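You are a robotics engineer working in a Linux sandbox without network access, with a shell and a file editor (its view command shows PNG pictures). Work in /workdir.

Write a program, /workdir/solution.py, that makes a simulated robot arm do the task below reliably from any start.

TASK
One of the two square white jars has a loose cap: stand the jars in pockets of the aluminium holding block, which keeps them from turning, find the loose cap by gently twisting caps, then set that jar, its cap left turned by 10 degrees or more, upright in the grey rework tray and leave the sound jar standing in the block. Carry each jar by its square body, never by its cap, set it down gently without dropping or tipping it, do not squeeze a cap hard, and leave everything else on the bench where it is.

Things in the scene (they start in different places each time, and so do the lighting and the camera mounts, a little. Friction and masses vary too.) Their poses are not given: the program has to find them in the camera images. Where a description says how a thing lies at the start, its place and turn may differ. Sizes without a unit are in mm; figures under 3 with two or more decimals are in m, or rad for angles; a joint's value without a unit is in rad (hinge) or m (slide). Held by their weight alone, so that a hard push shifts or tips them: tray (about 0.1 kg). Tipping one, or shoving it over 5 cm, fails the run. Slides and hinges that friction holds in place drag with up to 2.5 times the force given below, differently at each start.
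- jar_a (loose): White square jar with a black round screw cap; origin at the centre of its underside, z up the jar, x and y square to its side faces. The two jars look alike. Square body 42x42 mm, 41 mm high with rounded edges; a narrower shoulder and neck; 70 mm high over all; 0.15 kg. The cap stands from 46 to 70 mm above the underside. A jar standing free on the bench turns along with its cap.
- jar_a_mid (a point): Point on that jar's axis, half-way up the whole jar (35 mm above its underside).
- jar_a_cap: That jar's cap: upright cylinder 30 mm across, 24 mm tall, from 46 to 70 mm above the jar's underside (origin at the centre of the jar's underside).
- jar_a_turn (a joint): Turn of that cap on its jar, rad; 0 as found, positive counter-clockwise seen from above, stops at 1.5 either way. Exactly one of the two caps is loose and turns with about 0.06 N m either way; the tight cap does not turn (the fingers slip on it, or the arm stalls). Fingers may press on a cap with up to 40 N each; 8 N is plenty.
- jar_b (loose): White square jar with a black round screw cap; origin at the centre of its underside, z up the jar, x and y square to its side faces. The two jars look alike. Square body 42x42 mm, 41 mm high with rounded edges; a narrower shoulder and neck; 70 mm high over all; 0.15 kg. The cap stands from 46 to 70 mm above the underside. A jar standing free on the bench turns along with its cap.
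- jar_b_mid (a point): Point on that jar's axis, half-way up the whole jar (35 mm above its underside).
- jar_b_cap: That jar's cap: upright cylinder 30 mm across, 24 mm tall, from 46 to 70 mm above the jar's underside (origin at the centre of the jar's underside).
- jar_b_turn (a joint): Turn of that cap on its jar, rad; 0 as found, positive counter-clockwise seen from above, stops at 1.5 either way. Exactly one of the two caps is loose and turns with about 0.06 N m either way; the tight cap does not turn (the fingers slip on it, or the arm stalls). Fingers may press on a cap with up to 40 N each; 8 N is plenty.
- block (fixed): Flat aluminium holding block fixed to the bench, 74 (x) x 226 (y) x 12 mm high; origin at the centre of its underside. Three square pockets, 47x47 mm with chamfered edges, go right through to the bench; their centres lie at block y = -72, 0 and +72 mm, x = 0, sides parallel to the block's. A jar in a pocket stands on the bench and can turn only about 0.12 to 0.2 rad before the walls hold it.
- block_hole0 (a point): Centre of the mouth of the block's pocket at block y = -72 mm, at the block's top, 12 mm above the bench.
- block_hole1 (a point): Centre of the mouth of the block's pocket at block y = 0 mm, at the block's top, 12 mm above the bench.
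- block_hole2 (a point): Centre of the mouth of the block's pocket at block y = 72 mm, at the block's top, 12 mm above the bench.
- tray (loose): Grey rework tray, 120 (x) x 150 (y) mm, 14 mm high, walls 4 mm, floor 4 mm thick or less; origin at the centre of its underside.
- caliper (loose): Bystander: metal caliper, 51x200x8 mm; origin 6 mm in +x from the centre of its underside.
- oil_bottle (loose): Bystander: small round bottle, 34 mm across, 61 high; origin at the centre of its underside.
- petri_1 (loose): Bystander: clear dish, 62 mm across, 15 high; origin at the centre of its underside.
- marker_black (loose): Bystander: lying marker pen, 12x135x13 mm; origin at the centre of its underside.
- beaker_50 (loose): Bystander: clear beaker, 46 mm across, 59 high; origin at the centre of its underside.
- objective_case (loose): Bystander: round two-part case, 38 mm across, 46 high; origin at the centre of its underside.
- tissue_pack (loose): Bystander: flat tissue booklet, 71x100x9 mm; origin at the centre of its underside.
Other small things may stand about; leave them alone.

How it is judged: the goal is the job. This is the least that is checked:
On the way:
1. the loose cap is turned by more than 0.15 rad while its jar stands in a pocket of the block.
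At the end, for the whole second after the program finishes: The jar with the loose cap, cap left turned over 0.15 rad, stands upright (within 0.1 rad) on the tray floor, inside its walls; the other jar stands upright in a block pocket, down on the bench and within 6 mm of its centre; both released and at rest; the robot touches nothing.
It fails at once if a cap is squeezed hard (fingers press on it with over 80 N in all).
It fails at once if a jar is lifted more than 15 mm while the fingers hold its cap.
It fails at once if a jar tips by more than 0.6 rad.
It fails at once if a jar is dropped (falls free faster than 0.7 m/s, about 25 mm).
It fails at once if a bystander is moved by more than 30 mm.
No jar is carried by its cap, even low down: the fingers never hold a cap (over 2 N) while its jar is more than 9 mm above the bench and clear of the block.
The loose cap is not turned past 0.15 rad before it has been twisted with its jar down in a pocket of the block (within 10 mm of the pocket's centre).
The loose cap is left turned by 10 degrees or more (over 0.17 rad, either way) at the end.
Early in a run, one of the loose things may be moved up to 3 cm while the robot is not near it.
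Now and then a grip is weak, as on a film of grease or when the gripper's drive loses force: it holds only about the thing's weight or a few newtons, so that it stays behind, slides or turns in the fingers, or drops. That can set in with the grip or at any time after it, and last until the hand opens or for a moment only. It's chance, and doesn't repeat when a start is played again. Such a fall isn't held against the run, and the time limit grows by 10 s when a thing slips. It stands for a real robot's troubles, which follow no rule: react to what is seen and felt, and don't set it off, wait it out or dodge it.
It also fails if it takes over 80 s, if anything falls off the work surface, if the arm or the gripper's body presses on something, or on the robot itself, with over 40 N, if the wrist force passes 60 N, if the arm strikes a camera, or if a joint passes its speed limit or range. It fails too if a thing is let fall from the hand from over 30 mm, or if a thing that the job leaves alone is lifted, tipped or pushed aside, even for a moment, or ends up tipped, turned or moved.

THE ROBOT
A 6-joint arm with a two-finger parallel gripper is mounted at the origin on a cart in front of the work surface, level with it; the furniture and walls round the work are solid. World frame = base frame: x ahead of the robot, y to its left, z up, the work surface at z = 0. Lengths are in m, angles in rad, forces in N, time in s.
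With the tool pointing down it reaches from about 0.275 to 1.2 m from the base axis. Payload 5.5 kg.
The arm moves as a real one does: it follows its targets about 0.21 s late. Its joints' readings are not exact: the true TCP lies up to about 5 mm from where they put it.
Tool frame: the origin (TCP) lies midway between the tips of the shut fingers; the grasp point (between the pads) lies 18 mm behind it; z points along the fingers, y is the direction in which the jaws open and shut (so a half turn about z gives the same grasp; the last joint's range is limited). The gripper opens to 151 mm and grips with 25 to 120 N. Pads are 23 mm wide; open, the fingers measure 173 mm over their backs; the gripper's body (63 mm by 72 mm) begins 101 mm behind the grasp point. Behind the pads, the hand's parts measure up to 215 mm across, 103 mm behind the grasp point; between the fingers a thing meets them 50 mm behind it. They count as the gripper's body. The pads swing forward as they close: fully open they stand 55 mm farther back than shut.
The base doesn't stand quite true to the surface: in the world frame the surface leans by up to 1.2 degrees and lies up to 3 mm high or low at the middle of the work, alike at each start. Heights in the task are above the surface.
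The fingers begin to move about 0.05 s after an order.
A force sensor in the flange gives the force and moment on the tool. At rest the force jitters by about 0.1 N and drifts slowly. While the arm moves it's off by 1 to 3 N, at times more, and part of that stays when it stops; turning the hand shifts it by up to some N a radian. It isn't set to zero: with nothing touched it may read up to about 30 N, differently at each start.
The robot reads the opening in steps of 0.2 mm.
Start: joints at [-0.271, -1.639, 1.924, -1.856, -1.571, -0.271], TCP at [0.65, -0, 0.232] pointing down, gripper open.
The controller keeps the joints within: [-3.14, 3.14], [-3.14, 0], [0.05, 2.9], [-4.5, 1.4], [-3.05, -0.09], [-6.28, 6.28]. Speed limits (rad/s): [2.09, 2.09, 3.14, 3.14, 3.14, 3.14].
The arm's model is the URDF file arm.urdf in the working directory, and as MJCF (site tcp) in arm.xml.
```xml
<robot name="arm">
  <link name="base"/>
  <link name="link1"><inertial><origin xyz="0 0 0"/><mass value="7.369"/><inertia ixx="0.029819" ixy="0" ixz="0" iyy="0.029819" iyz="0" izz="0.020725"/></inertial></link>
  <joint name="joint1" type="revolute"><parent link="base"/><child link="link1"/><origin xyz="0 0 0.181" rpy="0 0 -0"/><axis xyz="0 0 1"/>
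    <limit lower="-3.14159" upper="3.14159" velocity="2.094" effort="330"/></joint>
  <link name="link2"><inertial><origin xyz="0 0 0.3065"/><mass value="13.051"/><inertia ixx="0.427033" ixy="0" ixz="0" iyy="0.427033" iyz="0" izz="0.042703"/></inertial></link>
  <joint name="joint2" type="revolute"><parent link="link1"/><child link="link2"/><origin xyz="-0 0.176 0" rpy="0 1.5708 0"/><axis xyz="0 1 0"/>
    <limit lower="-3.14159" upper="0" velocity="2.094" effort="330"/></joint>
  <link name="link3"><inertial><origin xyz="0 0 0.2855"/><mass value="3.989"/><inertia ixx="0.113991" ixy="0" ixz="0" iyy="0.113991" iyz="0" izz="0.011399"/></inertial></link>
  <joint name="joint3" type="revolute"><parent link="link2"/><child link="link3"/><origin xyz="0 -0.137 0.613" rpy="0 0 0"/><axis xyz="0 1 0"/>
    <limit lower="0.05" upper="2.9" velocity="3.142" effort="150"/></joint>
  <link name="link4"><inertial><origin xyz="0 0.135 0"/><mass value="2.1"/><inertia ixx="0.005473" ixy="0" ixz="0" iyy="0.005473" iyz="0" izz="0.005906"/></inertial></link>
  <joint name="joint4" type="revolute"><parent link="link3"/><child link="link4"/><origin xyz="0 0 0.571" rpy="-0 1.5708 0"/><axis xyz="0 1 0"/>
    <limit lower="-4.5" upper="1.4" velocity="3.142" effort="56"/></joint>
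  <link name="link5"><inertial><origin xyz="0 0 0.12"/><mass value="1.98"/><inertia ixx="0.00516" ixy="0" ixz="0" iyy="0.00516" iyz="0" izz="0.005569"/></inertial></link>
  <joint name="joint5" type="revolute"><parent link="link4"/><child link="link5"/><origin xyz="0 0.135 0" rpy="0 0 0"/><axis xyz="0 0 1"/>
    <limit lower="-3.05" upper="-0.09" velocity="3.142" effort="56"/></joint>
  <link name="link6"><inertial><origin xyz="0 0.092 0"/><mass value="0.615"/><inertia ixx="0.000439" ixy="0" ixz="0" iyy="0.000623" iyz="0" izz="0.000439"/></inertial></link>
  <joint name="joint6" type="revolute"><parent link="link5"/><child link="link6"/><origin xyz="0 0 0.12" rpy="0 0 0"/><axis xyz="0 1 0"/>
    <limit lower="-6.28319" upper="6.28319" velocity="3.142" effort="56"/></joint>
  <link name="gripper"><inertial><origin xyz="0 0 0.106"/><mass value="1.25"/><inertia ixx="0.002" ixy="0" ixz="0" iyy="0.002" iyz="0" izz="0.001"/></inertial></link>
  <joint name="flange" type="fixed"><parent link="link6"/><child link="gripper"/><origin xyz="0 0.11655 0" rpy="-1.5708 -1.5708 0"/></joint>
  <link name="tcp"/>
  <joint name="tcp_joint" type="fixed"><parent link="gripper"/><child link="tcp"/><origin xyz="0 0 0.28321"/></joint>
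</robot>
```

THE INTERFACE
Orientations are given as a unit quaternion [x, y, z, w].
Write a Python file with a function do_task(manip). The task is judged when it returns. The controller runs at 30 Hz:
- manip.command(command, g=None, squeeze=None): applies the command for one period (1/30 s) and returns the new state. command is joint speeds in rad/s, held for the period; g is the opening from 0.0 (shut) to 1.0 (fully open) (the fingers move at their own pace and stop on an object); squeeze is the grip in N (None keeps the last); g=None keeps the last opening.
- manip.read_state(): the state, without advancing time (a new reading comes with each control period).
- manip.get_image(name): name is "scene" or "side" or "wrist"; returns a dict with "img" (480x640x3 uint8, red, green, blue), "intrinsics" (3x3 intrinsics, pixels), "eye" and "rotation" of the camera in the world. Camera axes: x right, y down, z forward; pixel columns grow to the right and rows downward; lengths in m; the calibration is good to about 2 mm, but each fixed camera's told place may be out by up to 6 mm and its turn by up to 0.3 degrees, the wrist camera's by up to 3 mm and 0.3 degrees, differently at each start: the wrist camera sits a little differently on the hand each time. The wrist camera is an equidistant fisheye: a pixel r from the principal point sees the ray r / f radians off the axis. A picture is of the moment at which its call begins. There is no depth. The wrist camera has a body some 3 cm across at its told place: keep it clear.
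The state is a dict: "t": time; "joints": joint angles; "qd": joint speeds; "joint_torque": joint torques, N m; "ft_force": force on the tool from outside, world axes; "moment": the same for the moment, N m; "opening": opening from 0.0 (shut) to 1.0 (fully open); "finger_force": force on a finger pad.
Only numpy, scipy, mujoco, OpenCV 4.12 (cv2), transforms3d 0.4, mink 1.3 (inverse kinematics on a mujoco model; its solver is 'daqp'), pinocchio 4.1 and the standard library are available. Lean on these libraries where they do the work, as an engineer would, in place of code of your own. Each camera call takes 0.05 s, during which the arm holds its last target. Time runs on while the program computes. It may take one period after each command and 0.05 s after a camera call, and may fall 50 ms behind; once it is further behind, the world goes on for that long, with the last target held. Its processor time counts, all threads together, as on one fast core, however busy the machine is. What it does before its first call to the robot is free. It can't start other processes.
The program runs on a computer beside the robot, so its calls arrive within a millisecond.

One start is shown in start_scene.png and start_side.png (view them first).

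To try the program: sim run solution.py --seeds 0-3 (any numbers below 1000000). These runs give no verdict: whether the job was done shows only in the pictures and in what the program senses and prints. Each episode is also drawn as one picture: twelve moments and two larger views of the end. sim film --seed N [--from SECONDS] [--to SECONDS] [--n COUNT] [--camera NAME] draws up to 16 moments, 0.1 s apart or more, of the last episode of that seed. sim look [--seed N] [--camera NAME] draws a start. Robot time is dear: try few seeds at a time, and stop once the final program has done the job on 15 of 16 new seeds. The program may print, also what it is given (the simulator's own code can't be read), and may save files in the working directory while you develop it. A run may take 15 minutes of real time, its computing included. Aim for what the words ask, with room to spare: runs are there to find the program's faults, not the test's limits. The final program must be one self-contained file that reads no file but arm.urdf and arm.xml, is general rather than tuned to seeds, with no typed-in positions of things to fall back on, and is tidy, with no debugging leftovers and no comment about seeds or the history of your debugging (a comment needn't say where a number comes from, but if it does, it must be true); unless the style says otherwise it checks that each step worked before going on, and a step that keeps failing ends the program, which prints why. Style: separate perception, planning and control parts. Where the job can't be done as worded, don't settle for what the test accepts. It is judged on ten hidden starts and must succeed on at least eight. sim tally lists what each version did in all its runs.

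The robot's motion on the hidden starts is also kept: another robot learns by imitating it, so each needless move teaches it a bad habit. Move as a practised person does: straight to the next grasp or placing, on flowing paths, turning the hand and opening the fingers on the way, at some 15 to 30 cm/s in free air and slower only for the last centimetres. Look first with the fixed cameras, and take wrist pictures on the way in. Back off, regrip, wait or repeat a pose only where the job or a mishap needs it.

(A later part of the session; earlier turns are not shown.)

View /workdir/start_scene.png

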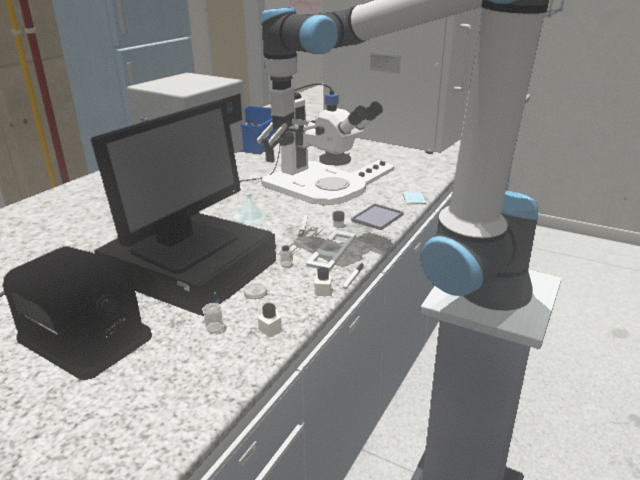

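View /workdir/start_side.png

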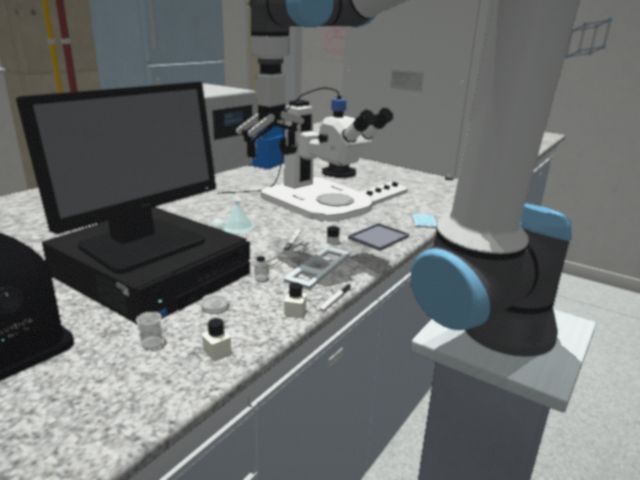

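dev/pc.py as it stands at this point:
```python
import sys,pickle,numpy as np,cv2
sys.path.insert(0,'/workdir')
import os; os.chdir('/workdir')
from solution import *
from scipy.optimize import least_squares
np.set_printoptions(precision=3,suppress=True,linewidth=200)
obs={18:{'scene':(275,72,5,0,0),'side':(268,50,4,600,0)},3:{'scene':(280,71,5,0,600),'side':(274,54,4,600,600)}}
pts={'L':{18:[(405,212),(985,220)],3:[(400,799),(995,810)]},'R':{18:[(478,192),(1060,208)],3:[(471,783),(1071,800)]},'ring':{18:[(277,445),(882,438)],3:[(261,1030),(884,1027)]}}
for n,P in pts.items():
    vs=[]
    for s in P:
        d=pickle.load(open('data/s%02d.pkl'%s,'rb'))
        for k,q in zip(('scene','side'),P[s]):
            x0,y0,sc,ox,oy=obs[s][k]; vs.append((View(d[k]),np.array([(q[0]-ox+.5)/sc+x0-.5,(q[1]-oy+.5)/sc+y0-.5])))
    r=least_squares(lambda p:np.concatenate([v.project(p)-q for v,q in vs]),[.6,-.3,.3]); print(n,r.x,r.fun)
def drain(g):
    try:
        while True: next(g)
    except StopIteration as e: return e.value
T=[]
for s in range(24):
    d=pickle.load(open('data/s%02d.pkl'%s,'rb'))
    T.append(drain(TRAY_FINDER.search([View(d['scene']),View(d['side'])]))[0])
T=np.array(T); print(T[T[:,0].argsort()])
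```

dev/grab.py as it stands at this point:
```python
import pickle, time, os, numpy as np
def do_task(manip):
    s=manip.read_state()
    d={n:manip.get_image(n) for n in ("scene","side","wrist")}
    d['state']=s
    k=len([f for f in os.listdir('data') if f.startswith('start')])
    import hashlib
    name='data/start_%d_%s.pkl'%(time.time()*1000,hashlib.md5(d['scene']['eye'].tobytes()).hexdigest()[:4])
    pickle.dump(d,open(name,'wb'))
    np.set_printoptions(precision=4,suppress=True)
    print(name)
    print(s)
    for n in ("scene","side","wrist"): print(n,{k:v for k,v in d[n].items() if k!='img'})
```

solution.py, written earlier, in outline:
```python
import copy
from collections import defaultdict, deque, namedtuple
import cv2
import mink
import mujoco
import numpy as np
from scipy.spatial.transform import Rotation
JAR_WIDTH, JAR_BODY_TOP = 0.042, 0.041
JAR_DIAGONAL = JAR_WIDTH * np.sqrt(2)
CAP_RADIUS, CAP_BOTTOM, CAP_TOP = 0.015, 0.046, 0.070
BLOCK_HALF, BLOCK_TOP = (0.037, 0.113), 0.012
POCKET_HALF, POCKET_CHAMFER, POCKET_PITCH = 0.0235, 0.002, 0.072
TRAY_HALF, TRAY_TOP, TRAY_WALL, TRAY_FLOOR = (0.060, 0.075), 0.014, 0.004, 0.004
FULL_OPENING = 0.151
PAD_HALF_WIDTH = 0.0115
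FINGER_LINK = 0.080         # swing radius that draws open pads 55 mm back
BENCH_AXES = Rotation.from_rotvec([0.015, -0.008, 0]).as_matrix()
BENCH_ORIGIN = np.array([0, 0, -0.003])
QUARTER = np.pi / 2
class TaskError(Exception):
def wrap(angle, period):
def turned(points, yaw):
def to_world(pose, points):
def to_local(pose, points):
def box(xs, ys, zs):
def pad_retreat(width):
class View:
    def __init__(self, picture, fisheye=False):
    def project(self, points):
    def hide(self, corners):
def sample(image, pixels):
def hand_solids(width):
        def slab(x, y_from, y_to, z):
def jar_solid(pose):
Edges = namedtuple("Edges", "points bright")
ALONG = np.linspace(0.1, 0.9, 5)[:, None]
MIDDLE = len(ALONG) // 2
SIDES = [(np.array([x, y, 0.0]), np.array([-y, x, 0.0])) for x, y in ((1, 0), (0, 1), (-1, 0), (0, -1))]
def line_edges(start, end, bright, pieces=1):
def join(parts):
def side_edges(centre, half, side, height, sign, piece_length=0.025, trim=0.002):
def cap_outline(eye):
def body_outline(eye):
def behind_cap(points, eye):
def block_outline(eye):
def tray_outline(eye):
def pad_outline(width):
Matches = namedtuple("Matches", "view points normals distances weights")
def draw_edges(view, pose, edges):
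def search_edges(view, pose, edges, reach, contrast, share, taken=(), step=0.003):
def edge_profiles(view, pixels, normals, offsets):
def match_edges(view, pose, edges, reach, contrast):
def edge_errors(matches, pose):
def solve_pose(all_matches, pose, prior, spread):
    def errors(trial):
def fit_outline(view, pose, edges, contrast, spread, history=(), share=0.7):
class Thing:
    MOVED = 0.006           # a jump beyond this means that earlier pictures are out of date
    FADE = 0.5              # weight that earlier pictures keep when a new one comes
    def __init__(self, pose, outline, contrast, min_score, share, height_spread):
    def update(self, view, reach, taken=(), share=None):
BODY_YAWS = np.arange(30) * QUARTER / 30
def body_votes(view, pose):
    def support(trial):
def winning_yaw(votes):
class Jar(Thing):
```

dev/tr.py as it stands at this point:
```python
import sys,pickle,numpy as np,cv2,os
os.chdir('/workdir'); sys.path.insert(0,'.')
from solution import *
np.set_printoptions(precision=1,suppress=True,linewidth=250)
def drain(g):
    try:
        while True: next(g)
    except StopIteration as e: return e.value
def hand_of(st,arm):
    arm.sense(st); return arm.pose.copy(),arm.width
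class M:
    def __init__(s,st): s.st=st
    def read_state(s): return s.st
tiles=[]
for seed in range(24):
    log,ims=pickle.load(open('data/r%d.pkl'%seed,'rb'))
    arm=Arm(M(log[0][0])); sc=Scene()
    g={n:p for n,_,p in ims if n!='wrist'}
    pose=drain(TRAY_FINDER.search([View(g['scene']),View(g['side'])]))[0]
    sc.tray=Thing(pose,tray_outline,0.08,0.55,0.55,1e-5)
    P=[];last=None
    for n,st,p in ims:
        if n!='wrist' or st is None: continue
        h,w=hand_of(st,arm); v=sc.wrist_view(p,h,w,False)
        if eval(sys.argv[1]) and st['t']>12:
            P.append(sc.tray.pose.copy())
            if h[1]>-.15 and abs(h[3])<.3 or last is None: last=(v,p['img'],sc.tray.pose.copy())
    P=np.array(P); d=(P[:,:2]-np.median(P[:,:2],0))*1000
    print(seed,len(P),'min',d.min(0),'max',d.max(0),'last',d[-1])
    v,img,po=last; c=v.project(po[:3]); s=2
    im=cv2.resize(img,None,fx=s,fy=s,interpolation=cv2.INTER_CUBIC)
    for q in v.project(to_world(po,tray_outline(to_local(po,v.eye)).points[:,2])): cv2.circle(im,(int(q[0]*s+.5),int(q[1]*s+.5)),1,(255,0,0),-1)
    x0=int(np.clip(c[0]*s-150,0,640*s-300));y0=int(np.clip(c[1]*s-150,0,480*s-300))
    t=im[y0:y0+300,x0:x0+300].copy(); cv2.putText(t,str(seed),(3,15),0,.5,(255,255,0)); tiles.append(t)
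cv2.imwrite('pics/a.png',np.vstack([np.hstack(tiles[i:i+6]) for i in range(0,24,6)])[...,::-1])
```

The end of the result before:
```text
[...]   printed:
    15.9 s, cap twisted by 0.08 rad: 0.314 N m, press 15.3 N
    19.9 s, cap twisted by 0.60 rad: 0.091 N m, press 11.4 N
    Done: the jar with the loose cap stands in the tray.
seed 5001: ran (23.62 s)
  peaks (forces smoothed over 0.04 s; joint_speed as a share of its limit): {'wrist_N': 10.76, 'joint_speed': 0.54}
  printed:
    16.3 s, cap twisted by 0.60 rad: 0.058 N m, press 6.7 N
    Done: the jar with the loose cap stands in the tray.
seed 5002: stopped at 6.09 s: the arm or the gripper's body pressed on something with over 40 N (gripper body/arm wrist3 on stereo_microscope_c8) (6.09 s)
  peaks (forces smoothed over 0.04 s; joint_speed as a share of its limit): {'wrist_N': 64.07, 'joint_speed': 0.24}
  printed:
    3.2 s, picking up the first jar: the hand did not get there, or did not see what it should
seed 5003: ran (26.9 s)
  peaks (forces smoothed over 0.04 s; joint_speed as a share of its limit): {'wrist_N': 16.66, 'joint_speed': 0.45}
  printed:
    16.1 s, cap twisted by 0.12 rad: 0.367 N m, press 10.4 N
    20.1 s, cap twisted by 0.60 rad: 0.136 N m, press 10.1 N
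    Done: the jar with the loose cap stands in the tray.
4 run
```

```bash
cd /workdir; ls -t pics/film_*_5002.png | head -1 | xargs -I{} cp {} pics/b.png; cat > dev/t.py <<'E'

def rc(self,jar): print(jar.pose,self.scene.suspects,[j.pose for j in self.scene.jars]); raise TaskError('dbg')
Job.recover=rc
E
cat solution.py dev/t.py dev/rec_tail.py > dev/dbg.py; sim run dev/dbg.py --seeds 5002 | tee dev/last.log; mv $(grep -o 'data/run_.*pkl' dev/last.log) data/r5002.pkl
cat > dev/pc.py <<'E'
import sys,pickle,numpy as np,cv2
sys.path.insert(0,'/workdir')
import os; os.chdir('/workdir')
from solution import *
log,ims=pickle.load(open('data/r5002.pkl','rb'))
out=[]
for n,_,p in ims:
    if n=='wrist': continue
    v=View(p); im=cv2.resize(p['img'],None,fx=3,fy=3,interpolation=cv2.INTER_CUBIC)
    for i,q in enumerate(find_jars(v,4)):
        print(n,q); c=v.project(np.array([*q,.058]))*3; cv2.circle(im,(int(c[0]),int(c[1])),22,(255,0,0)); cv2.putText(im,str(i),(int(c[0])+22,int(c[1])),0,.7,(255,0,0),2)
    out.append(im[400:1200,450:1350])
cv2.imwrite('pics/a.png',np.hstack(out)[...,::-1])
E
python dev/pc.py
```

View /workdir/pics/b.png

View /workdir/pics/a.png

```text
seed 5002: ran (4.53 s)
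  peaks (forces smoothed over 0.04 s; joint_speed as a share of its limit): {'wrist_N': 1.93, 'joint_speed': 0.24}
  printed:
    3.2 s, picking up the first jar: the hand did not get there, or did not see what it should
    [ 0.495      -0.147      -0.00222107  0.        ] [array([0.462, 0.375]), array([0.447, 0.264]), array([0.582, 0.342])] [array([ 0.495     , -0.147     , -0.00222107,  0.        ]), array([ 4.65745314e-01,  3.76559412e-01, -2.22107395e-03, -1.43658286e-04])]
    Stopped: dbg
    REC data/run_1d157a.pkl
seed 5002 drawn, picture: /workdir/pics/film_127_5002.png
1 run
scene [ 0.495 -0.147]
scene [0.462 0.375]
scene [0.447 0.264]
scene [0.582 0.342]
side [ 0.483 -0.138]
side [0.462 0.372]
side [0.444 0.264]
side [0.588 0.408]
```

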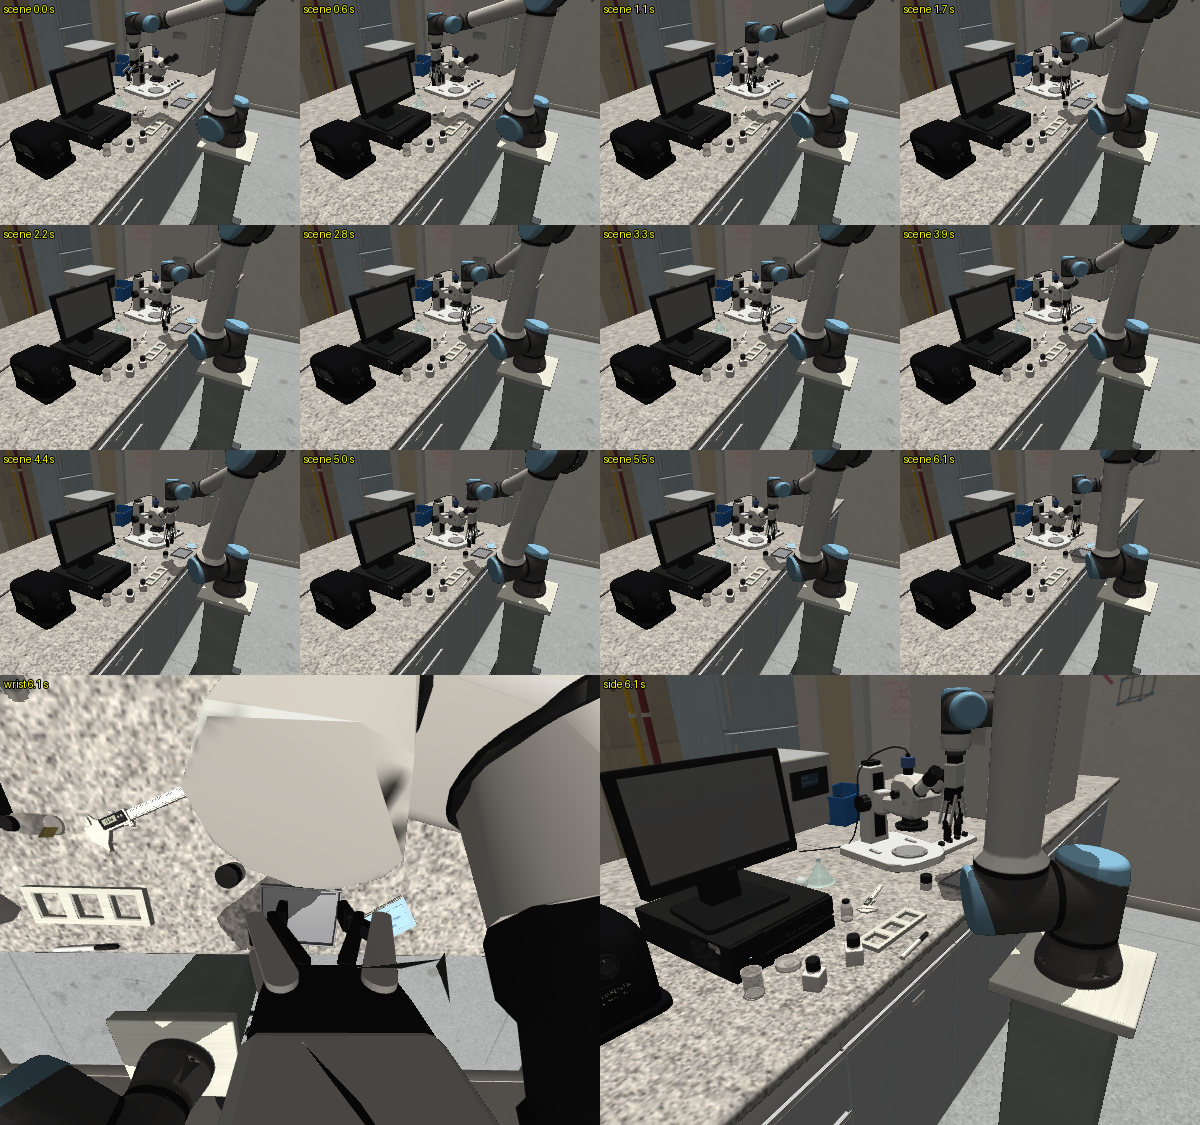

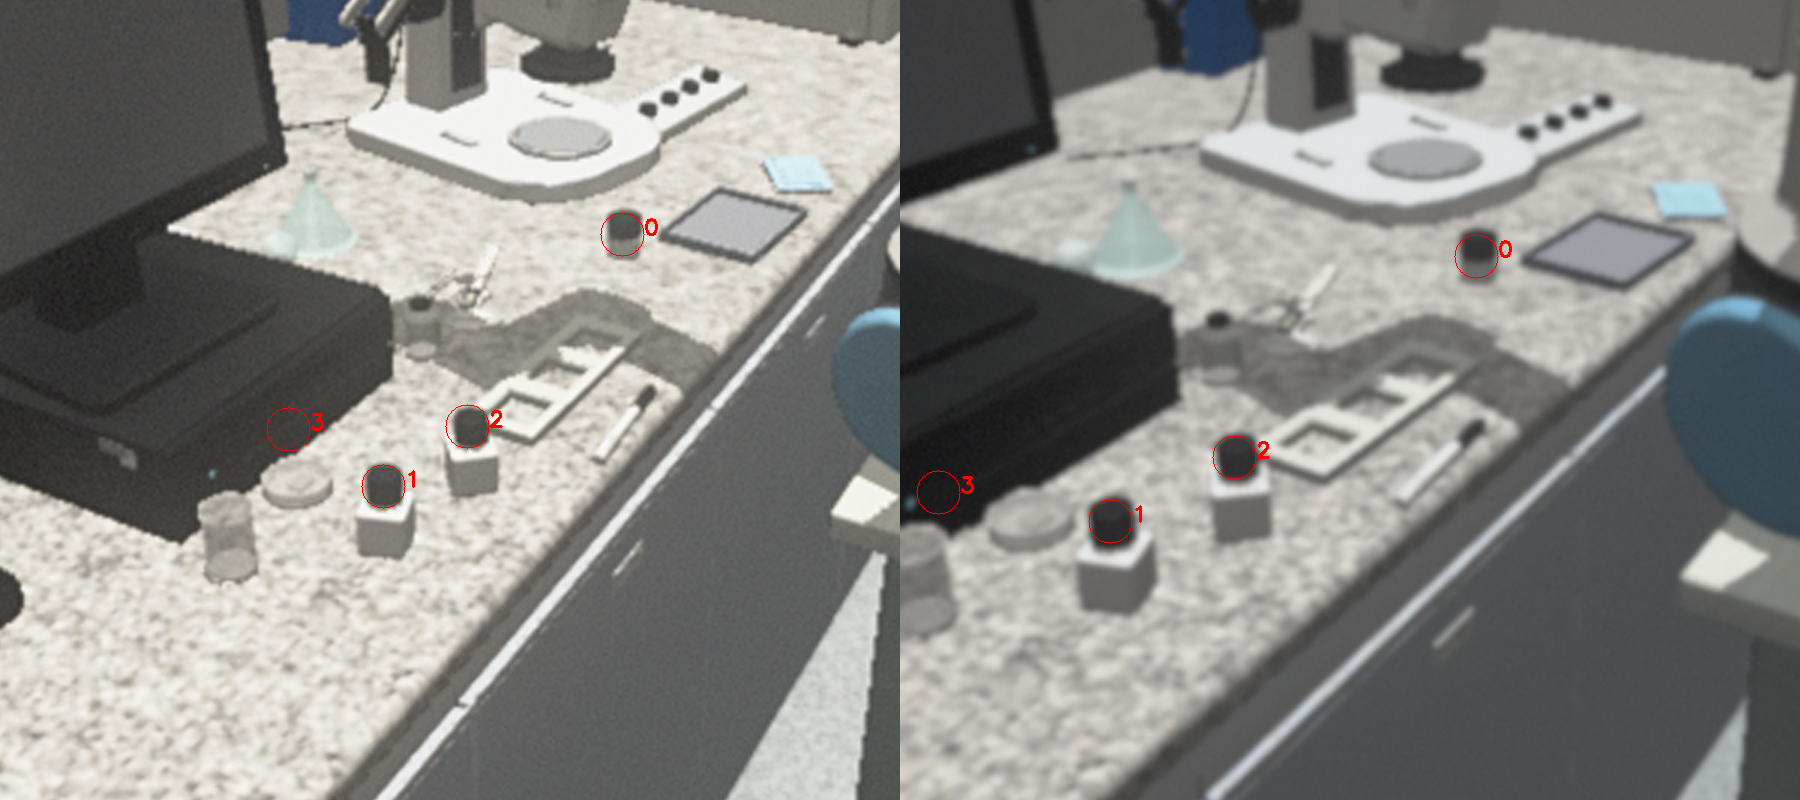

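```bash
cd /workdir; cat > dev/grab.py <<'E'
import pickle,hashlib
def do_task(manip):
    d={n:manip.get_image(n) for n in ('scene','side','wrist')}; d['state']=manip.read_state()
    pickle.dump(d,open('data/g_%s.pkl'%hashlib.md5(d['scene']['eye'].tobytes()).hexdigest()[:6],'wb'))
E
sim run dev/grab.py --seeds 100-147 | tail -1; ls data/g_* | wc -l
cat > dev/fj.py <<'E'
import sys,pickle,numpy as np,cv2,glob,os
os.chdir('/workdir'); sys.path.insert(0,'.')
from solution import *
D={}
for f in sorted(glob.glob('data/s??.pkl')+glob.glob('data/g_*.pkl')): D[f[5:-4]]=pickle.load(open(f,'rb'))
for s in (1005,1006,3003,5002):
    log,ims=pickle.load(open('data/r%d.pkl'%s,'rb')); d={}
    for n,_,p in ims: d.setdefault(n,p)
    D[str(s)]=d
if __name__=='__main__':
    tiles=[]
    for k,d in D.items():
        v=View(d['scene']); P=find_jars(v,4)
        if P[0][1]<.15 or P[1][1]<.15 or max(P[0][0],P[1][0])>.53: print(k,np.round(P,3).tolist())
E
python dev/fj.py
```

```text
48 run
48
g_7fc3de [[0.402, 0.297], [0.534, 0.384], [0.582, -0.12], [0.639, 0.123]]
g_e128cc [[0.378, 0.336], [0.564, -0.099], [0.414, 0.225], [0.624, 0.129]]
1006 [[0.429, 0.348], [0.522, -0.144], [0.477, 0.276], [0.411, 0.069]]
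5002 [[0.495, -0.147], [0.462, 0.375], [0.447, 0.264], [0.582, 0.342]]
```

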